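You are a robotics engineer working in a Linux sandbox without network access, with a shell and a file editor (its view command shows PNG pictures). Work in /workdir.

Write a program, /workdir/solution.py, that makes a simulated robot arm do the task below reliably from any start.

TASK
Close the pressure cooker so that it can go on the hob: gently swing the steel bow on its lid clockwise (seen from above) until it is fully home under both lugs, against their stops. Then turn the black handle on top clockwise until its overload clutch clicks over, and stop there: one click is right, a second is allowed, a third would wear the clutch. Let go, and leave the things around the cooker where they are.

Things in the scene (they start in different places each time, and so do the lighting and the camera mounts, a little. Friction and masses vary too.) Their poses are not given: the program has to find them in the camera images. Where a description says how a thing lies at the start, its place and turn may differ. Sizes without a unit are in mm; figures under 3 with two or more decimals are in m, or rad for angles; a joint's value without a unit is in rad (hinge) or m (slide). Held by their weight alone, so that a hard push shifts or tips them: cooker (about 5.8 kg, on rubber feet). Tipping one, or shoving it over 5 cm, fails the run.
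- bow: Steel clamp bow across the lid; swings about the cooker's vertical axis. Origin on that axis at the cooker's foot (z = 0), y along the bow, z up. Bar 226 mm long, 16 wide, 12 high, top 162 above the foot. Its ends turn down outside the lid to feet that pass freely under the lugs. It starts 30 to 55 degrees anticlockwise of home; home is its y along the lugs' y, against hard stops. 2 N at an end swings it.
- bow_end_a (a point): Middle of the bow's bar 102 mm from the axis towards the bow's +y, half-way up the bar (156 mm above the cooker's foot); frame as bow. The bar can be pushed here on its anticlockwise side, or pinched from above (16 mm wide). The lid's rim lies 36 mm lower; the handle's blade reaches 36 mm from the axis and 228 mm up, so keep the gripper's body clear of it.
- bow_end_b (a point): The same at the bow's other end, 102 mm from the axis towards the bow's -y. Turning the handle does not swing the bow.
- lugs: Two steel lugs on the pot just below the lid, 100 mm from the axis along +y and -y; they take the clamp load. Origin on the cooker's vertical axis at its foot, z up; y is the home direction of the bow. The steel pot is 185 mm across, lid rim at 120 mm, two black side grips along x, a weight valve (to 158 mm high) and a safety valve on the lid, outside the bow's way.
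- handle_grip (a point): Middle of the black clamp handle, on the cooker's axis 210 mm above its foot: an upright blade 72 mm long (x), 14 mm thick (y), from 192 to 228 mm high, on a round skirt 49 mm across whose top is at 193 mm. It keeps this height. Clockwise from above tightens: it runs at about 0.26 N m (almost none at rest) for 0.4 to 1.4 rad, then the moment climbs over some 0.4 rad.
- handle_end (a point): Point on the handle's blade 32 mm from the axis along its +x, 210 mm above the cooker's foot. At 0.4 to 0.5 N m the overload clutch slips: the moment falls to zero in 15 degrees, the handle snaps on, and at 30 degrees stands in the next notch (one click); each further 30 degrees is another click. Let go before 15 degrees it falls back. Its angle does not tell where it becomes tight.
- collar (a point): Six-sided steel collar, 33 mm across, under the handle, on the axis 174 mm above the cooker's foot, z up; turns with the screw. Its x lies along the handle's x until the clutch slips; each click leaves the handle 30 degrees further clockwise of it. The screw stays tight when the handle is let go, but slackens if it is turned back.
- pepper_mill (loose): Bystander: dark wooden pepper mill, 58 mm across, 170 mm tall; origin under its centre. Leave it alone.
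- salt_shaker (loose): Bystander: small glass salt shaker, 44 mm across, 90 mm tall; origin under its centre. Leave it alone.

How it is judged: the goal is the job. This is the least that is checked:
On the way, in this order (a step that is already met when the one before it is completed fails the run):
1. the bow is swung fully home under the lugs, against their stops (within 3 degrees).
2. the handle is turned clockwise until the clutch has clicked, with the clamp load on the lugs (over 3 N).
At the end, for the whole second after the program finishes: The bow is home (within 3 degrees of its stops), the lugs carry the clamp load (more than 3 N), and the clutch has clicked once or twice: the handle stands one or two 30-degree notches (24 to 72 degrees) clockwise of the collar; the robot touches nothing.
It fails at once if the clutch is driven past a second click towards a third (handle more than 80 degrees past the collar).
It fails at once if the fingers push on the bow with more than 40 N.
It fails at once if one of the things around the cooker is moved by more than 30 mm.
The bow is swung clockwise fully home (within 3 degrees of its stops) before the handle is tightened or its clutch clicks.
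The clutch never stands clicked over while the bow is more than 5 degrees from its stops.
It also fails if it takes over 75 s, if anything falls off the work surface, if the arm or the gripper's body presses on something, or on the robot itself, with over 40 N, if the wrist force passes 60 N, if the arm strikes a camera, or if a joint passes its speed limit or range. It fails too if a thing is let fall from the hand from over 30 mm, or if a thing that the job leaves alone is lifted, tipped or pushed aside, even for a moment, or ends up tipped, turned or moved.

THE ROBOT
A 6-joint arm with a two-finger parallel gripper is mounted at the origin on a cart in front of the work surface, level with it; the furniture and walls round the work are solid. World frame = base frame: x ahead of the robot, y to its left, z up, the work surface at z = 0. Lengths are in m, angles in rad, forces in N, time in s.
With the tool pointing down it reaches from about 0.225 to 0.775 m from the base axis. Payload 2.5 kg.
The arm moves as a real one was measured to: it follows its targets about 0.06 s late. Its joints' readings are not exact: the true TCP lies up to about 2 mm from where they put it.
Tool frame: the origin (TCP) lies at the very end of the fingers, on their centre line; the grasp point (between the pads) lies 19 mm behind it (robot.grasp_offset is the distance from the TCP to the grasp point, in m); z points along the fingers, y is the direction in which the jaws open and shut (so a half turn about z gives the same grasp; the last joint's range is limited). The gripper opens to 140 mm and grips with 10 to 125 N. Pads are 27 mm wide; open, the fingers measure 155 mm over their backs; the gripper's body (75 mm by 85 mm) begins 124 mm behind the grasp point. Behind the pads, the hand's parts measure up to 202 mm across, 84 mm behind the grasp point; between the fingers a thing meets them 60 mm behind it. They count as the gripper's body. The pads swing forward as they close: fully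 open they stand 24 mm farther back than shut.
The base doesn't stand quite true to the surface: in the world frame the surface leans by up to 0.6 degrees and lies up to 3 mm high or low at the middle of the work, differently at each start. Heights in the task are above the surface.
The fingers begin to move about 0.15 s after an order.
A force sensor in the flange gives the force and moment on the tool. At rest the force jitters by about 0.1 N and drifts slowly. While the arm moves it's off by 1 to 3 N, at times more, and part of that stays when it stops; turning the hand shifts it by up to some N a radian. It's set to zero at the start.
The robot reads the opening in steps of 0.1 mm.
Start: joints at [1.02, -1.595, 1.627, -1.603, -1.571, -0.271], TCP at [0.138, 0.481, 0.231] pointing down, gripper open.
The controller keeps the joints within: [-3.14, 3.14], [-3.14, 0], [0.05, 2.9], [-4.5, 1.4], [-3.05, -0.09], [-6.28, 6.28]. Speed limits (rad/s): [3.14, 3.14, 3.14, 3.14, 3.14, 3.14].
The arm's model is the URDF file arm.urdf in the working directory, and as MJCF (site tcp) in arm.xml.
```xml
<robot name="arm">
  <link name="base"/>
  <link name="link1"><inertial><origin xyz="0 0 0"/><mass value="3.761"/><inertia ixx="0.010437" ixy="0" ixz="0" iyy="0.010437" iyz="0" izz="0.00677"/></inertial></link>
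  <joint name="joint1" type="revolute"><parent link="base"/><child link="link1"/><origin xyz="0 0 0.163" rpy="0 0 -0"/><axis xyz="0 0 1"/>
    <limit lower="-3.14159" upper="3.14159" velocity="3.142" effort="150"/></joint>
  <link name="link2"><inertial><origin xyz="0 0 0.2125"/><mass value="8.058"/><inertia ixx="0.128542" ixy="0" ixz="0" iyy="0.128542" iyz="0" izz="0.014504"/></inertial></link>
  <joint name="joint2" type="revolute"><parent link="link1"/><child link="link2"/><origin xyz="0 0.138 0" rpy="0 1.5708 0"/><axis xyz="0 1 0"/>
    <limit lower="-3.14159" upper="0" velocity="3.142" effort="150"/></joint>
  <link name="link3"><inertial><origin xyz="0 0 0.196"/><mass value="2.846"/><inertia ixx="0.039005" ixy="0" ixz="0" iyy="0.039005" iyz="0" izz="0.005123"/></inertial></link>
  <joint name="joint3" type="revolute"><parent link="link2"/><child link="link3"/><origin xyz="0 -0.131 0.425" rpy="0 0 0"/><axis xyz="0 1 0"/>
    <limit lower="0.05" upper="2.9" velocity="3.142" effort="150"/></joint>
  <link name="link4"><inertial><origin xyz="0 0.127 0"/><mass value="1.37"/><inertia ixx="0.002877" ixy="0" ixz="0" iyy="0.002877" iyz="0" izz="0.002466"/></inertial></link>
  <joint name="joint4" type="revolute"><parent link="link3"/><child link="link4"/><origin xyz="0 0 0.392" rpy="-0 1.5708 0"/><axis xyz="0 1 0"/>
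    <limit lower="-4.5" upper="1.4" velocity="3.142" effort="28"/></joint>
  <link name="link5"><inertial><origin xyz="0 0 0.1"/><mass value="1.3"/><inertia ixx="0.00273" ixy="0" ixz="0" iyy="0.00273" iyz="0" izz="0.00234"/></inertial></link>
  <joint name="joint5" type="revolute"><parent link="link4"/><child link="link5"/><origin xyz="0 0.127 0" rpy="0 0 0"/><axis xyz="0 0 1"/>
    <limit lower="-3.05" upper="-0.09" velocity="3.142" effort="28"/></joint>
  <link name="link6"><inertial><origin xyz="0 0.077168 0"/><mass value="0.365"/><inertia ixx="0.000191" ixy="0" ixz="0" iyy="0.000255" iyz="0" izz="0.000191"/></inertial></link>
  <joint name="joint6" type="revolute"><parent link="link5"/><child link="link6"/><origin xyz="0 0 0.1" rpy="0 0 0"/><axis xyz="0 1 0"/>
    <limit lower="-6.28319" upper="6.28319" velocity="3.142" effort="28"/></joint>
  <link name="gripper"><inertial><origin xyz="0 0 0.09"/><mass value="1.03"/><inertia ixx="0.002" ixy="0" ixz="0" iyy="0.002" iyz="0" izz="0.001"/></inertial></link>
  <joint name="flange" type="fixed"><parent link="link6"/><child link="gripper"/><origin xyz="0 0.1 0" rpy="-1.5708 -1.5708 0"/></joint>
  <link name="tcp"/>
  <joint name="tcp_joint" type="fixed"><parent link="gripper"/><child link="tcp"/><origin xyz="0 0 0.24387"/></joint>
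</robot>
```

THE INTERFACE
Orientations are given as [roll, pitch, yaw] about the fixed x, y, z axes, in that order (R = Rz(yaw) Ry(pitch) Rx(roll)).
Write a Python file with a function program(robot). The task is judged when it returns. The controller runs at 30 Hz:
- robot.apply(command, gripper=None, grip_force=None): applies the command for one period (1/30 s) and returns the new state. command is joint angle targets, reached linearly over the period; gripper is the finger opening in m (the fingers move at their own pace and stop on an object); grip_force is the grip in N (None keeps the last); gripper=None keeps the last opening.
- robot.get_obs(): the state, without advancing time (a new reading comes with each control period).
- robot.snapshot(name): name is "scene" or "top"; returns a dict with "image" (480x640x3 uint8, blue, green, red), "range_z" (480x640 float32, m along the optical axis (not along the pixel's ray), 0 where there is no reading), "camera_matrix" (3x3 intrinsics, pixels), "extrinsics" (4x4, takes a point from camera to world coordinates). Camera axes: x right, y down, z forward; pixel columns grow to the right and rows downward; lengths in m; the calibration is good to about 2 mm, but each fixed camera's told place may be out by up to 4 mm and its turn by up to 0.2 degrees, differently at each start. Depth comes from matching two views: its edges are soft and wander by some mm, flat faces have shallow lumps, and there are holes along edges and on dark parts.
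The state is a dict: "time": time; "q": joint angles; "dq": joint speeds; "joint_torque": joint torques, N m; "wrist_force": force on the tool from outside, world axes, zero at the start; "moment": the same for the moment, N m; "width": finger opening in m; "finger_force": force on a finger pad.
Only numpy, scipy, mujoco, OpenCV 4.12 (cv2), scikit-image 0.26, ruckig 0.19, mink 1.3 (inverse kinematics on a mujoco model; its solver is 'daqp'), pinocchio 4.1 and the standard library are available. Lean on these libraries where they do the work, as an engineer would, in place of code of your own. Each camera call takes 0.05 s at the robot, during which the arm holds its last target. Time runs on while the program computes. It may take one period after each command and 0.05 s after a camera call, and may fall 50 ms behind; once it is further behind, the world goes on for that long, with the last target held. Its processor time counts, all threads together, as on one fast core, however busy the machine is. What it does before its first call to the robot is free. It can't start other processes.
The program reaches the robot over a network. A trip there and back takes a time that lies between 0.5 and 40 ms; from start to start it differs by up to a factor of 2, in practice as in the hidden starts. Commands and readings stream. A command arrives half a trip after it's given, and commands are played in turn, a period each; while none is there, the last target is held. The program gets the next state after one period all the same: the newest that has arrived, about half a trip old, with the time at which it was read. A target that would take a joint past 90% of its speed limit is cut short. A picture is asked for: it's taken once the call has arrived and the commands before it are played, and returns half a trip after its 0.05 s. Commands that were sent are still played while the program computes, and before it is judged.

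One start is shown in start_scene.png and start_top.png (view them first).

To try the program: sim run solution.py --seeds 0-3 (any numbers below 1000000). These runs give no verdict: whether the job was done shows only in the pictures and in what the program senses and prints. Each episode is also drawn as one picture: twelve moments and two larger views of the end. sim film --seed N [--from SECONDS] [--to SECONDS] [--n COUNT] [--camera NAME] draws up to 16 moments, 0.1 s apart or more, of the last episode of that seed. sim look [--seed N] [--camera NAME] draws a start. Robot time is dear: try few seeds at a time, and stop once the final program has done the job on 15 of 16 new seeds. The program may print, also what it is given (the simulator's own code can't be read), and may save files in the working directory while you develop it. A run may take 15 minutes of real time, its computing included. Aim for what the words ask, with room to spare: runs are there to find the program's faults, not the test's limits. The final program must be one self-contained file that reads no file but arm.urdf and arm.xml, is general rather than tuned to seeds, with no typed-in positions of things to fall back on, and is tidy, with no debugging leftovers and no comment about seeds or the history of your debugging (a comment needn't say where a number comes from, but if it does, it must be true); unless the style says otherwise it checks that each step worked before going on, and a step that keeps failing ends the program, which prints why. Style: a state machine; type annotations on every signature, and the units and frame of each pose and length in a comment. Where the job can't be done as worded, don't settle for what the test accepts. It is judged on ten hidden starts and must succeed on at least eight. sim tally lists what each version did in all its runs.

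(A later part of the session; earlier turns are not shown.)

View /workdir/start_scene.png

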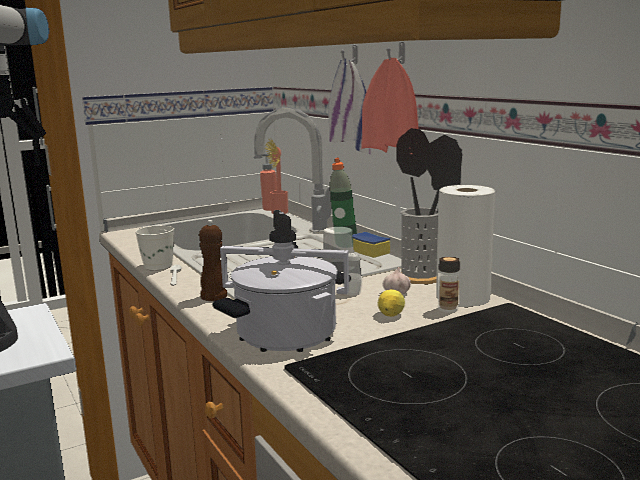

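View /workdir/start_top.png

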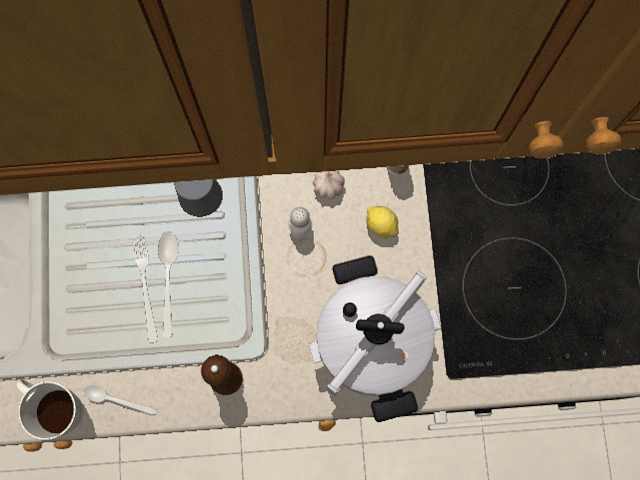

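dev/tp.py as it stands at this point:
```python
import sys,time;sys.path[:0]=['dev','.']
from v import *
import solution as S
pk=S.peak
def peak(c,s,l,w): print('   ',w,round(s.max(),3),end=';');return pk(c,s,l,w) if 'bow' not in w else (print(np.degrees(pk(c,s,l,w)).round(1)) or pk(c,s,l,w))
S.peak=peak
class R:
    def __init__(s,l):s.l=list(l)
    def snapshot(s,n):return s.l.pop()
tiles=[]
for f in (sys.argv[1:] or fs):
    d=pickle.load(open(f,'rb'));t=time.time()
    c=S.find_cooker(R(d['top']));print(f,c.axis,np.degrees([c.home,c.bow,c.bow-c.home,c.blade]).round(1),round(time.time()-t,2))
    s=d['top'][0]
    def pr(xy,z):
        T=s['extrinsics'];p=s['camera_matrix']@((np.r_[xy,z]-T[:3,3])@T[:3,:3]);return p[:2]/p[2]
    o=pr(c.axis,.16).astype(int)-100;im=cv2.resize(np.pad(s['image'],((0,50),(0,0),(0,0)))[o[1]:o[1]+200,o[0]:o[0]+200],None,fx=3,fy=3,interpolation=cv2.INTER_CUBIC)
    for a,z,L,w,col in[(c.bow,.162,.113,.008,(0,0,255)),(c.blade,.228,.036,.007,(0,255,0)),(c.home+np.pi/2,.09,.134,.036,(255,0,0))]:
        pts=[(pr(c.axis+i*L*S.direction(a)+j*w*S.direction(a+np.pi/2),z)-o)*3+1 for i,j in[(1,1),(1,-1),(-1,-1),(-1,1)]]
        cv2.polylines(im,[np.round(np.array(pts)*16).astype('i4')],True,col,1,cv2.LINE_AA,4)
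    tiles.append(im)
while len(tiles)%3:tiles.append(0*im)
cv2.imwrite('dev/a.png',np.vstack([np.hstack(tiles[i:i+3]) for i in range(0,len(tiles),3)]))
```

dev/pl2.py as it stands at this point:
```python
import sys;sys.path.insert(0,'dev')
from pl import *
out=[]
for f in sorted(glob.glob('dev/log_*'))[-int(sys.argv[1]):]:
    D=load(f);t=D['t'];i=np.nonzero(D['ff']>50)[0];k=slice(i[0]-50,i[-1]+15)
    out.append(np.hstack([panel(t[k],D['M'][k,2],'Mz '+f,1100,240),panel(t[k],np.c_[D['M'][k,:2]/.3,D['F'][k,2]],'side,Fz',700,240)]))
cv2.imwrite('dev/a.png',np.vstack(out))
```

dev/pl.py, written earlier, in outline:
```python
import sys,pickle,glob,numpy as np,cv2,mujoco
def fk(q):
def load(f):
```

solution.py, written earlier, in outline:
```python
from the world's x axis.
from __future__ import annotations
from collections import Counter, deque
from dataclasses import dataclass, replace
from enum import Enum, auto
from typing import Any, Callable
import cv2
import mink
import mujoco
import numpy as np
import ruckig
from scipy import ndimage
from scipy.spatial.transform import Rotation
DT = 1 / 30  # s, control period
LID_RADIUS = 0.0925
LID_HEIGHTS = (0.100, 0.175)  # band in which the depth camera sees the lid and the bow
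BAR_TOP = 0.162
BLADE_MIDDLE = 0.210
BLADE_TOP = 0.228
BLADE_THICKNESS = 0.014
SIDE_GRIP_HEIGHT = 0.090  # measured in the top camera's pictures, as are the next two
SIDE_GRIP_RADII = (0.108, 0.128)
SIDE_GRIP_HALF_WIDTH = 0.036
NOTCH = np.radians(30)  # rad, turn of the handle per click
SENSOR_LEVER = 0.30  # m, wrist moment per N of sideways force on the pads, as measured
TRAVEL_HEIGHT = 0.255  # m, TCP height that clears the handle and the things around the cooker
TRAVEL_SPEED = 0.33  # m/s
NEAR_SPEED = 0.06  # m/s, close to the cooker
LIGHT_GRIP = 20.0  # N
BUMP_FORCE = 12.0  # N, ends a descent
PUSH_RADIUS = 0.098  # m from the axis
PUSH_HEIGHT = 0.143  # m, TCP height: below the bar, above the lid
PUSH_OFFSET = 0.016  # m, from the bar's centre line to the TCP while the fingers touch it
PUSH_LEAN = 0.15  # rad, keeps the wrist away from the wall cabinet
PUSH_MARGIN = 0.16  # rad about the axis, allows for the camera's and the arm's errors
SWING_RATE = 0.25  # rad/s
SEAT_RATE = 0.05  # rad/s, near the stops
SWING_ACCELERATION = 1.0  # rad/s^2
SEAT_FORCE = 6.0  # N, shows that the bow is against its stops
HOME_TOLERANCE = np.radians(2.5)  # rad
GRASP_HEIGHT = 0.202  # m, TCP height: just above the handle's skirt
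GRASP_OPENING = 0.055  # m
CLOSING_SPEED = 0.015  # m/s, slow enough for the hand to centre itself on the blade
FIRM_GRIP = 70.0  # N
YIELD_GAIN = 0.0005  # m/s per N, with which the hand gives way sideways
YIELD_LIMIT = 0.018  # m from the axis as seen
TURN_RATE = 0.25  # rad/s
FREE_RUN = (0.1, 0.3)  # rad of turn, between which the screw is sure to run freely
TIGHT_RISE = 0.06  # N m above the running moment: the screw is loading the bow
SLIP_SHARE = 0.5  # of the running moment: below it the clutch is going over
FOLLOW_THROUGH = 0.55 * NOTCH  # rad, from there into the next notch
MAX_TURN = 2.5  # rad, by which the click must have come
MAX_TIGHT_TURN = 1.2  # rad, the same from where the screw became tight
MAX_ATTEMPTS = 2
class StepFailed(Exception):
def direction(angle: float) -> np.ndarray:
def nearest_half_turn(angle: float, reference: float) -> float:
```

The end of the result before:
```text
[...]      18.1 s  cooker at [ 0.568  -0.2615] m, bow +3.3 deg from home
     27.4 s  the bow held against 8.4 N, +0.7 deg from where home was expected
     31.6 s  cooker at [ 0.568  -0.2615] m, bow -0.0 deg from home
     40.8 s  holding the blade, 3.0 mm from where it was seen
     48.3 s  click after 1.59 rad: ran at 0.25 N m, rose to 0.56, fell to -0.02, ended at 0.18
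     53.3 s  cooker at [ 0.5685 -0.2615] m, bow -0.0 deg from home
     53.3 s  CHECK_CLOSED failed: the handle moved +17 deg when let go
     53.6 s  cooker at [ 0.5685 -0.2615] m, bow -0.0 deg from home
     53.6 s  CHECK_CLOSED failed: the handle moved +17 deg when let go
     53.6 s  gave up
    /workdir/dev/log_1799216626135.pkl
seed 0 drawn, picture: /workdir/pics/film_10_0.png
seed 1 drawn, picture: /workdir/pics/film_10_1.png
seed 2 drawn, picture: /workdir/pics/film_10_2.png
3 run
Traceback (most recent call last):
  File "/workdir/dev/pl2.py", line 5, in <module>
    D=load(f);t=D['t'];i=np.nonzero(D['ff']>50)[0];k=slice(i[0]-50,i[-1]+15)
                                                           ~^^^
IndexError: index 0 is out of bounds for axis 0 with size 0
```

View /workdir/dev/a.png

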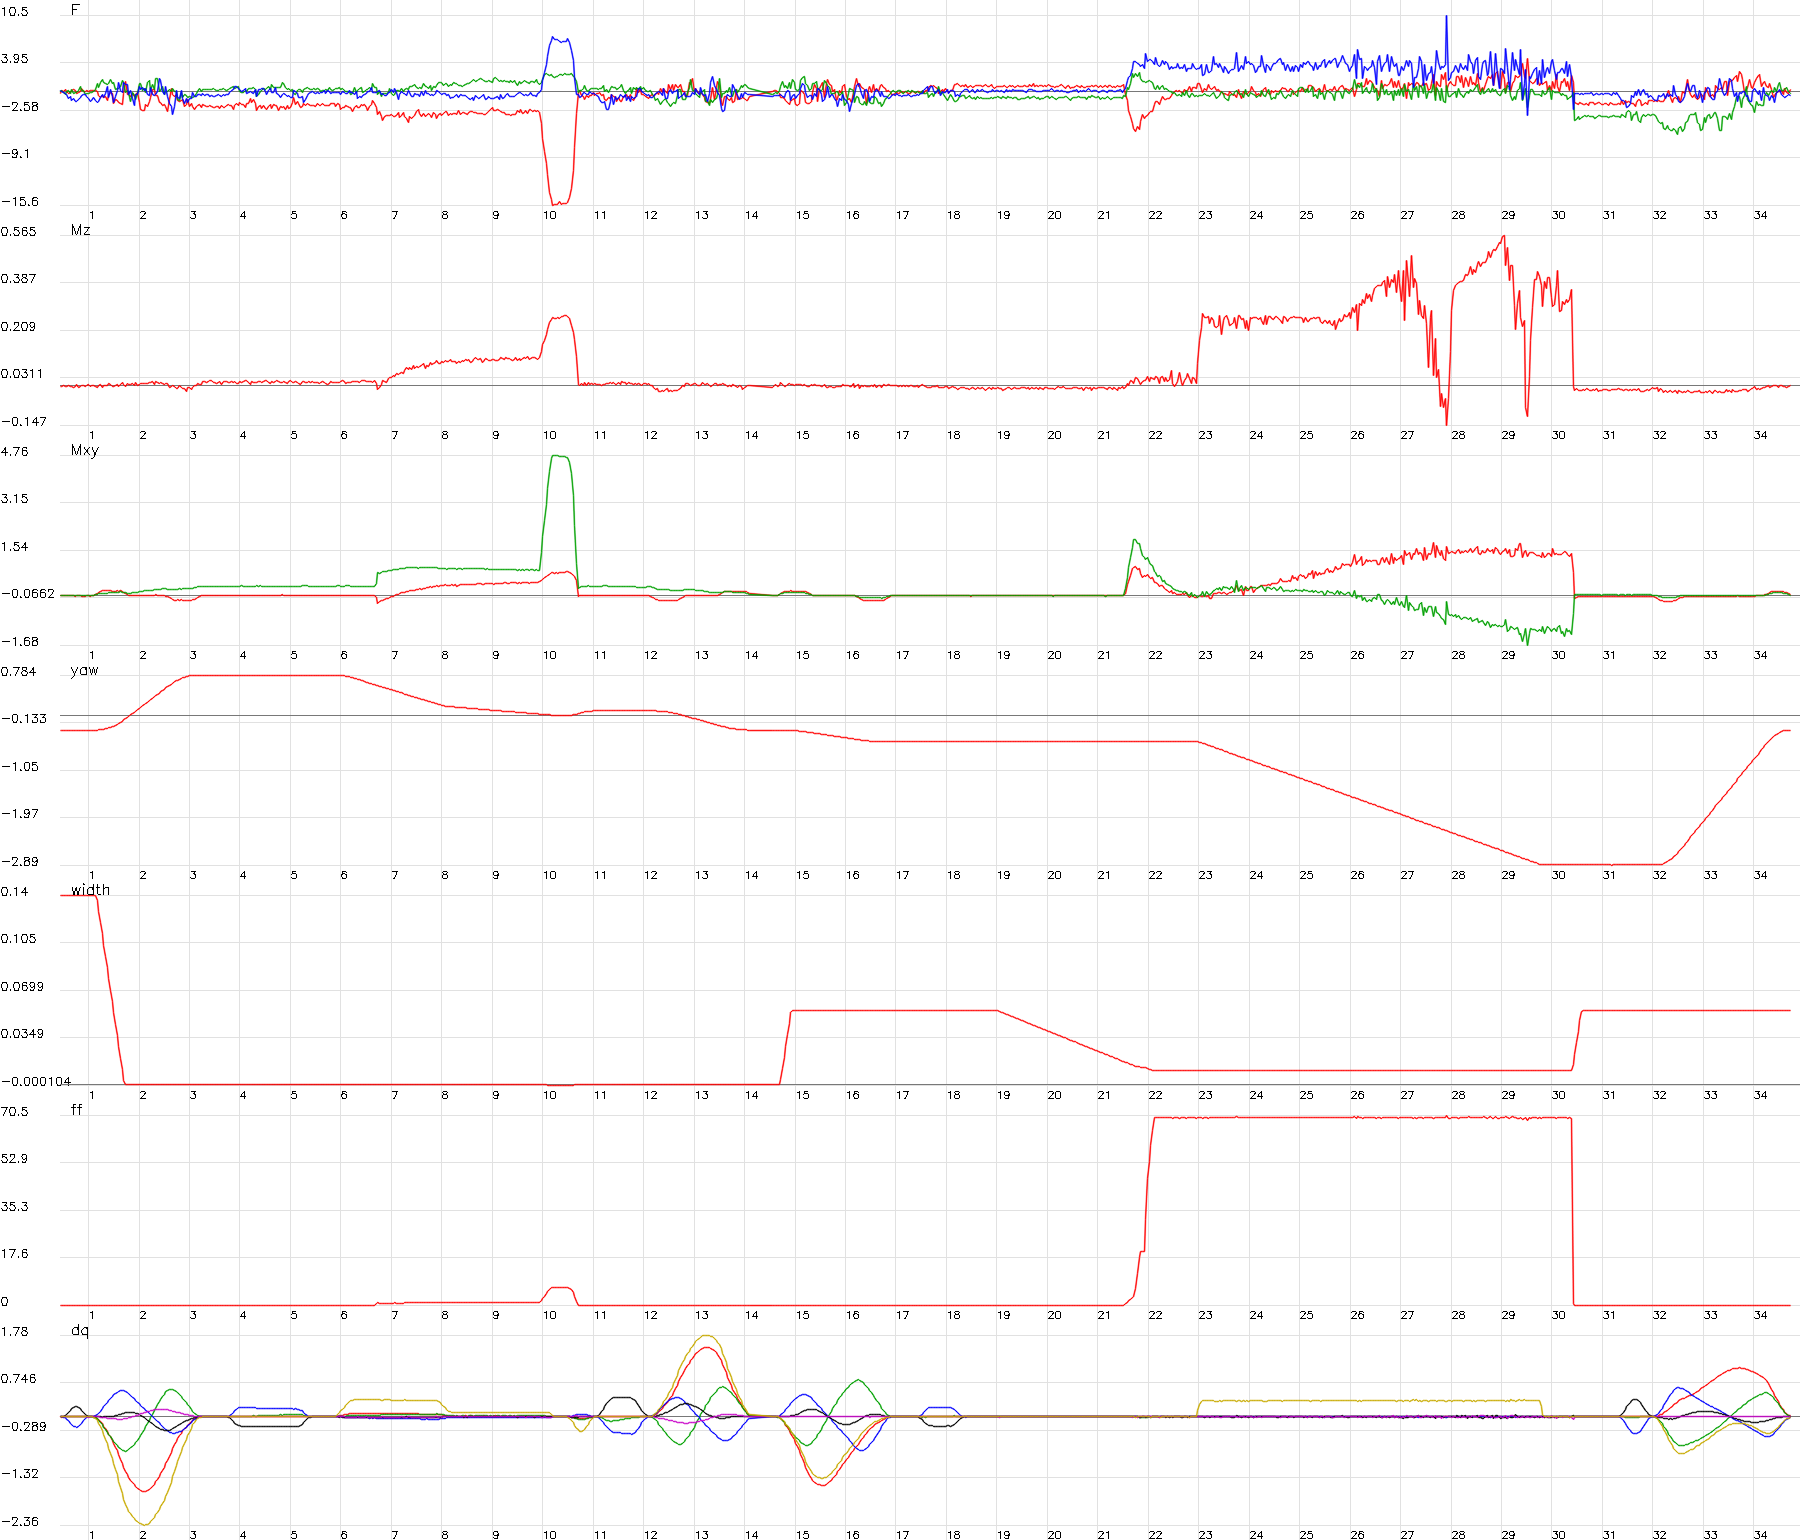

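```bash
cd /workdir; python3 dev/tp.py $(ls dev/log_* | tail -3); cp dev/a.png dev/b.png; python3 dev/pl2.py 2; cp dev/a.png dev/c.png; python3 dev/pl.py -1 11 16
```

View /workdir/dev/a.png

View /workdir/dev/b.png

View /workdir/dev/c.png

```text
    the lid 0.843;    the cap on the handle 1.541;    the side grips 0.96;    the handle's blade 1.427;    the bow 0.048;84.0
dev/log_1799216591640.pkl [ 0.5085 -0.216 ] [79.5 82.4  2.9 88.5] 0.23
    the lid 0.851;    the cap on the handle 1.497;    the side grips 1.094;    the handle's blade 1.195;    the bow 0.051;103.8
dev/log_1799216598801.pkl [ 0.51   -0.2415] [ 1.068e+02  1.066e+02 -1.000e-01  1.500e+02] 0.18
    the lid 0.844;    the cap on the handle 1.513;    the side grips 0.863;    the handle's blade 1.364;    the bow 0.033;72.5
dev/log_1799216626135.pkl [ 0.5685 -0.2615] [ 73.5  73.5  -0.  154. ] 0.17
```

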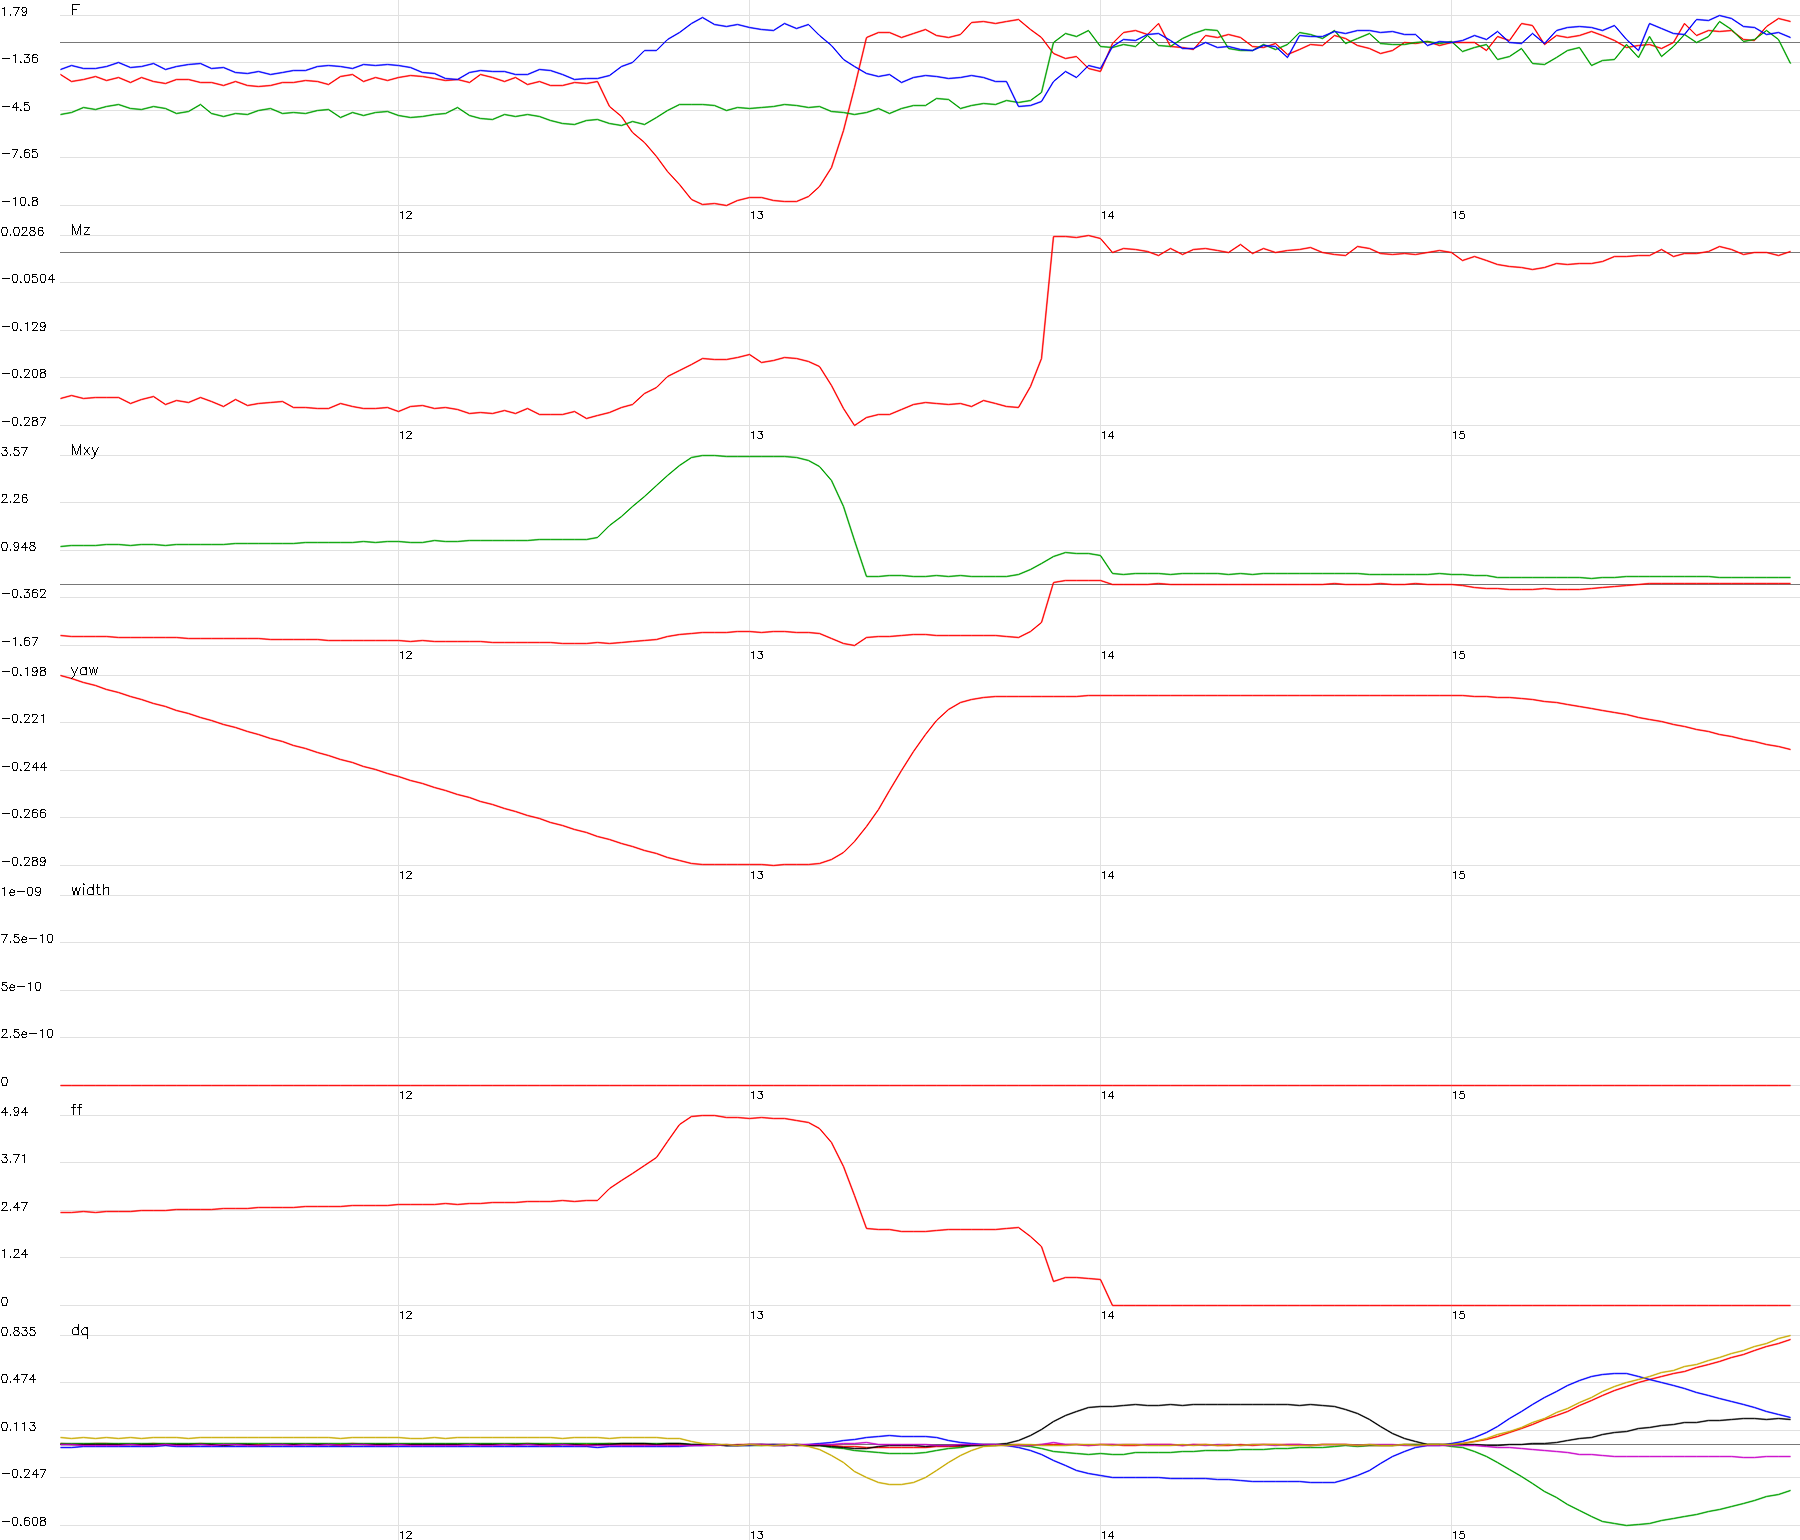

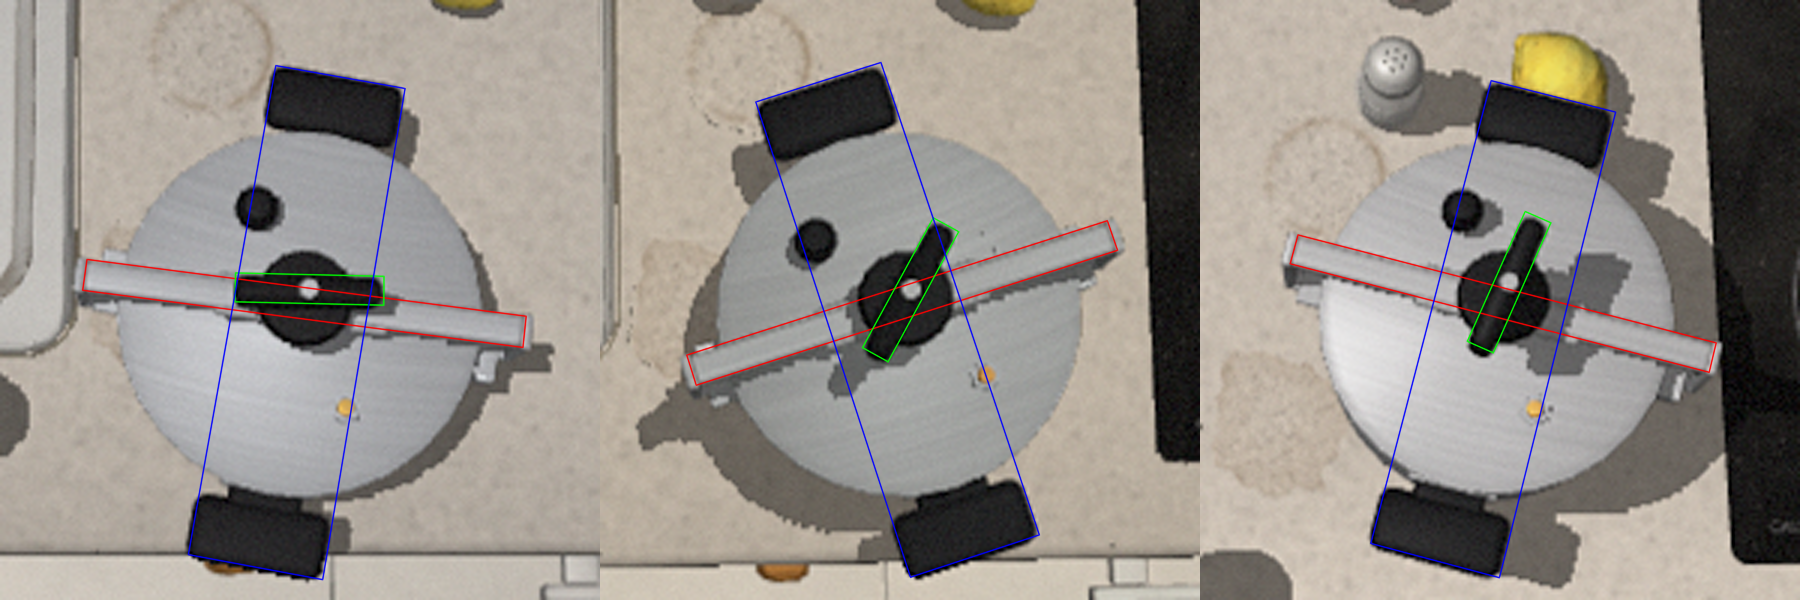

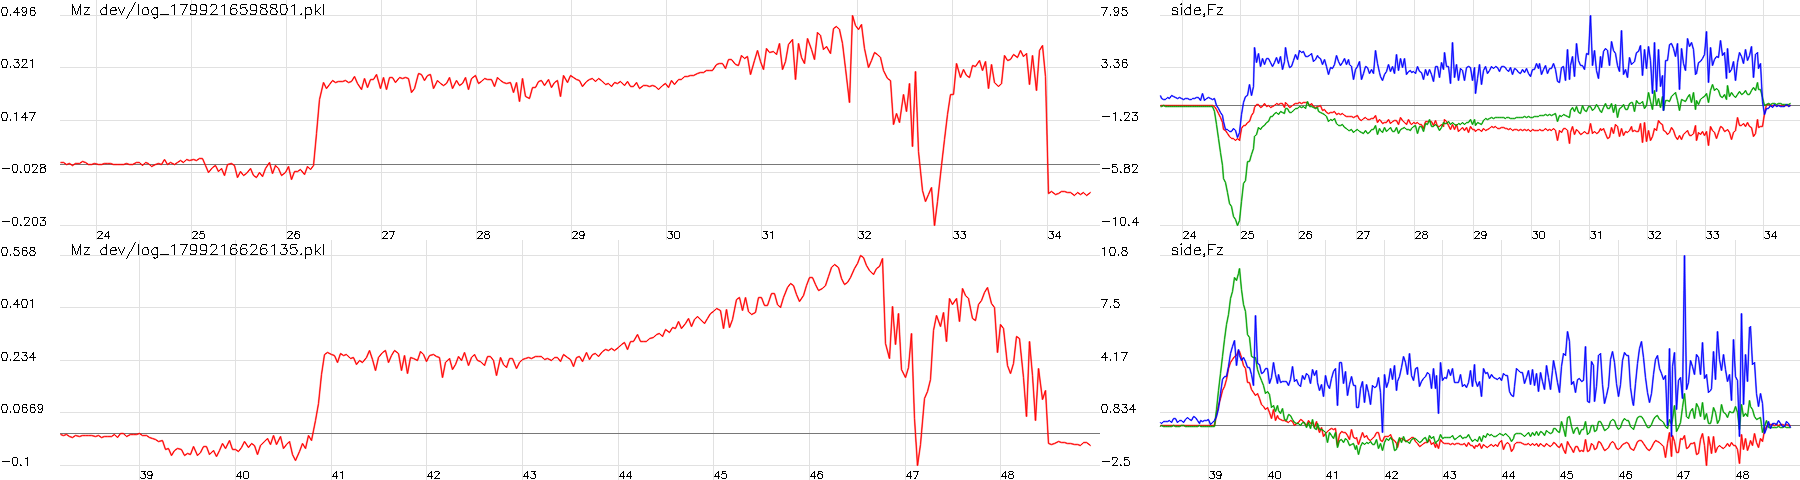

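```bash
cd /workdir; cat > dev/t3.py <<'E'
import sys;sys.path[:0]=['dev','.']
from pl import *
import solution as S
class R:
    def __init__(s,l):s.l=list(l)
    def snapshot(s,n):return s.l.pop()
np.set_printoptions(precision=3,suppress=True,linewidth=160)
for f in sorted(glob.glob('dev/log_*')):
    D=load(f);i=np.nonzero(D['ff']>50)[0]
    sh=pickle.load(open(f,'rb'))['top'];v=S.TopView(R(sh));c=S.find_cooker(R(sh))
    print('lid',np.array([v.spokes(v.height,c.axis,.13,c.home+np.radians([30,40,50]),(r,r+.002),[0]).mean() for r in(.05,.06,.07,.08)]),'bar',v.spokes(v.height,c.axis,.162,np.array([c.bow]),(.05,.08),[0]).mean())
    if len(i):
        k=np.r_[i[0]-60,np.arange(i[-1]+10,len(D['t']),10)]
        print(np.c_[D['P'][k,3],D['M'][k]].T)
E
python3 dev/t3.py
```

```text
lid [0.135 0.12  0.119 0.116] bar 0.1502593725989528
[[-0.506 -2.886 -2.886 -2.886 -2.886 -2.885 -2.758 -2.384 -1.984 -1.584 -1.184 -0.783 -0.409 -0.28 ]
 [-0.008 -0.039 -0.037 -0.033 -0.035 -0.067 -0.198 -0.031 -0.033 -0.028 -0.023 -0.008  0.14   0.041]
 [-0.013  0.024  0.023  0.02   0.027 -0.002 -0.075  0.004  0.006 -0.002 -0.003 -0.006  0.094  0.017]
 [-0.011 -0.013 -0.014 -0.014 -0.01  -0.011 -0.025 -0.02  -0.021 -0.024 -0.019 -0.016  0.002  0.002]]
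lid [0.136 0.132 0.131 0.129] bar 0.16396792849723413
lid [0.143 0.137 0.136 0.131] bar 0.16166482560220252
[[-0.314 -2.214 -2.214 -2.214 -2.214 -2.214 -2.151 -1.894 -1.603 -1.311 -1.02  -0.728 -0.44  -0.285]
 [ 0.012  0.023  0.014  0.019  0.026  0.034 -0.149  0.007  0.008  0.002 -0.001 -0.006  0.098  0.125]
 [-0.004  0.049  0.049  0.052  0.059  0.058 -0.028  0.047  0.035  0.033  0.019  0.01   0.065  0.063]
 [ 0.004 -0.095 -0.094 -0.1   -0.095 -0.106 -0.099 -0.073 -0.039 -0.013 -0.002 -0.003 -0.005 -0.01 ]]
lid [0.131 0.129 0.127 0.124] bar 0.15603698276663144
[[-0.441 -2.324 -2.324 -2.324 -2.324 -2.324 -2.254 -1.985 -1.684 -1.382 -1.08  -0.778 -0.477 -0.292]
 [ 0.003  0.012  0.011  0.009  0.02   0.006 -0.134  0.025  0.028  0.029  0.024  0.005  0.057  0.146]
 [-0.005 -0.029 -0.032 -0.035 -0.033 -0.045 -0.119 -0.031 -0.022 -0.019 -0.004 -0.01   0.02   0.087]
 [-0.002 -0.034 -0.032 -0.027 -0.045 -0.035 -0.046 -0.048 -0.027 -0.025 -0.019 -0.013 -0.01  -0.002]]
```

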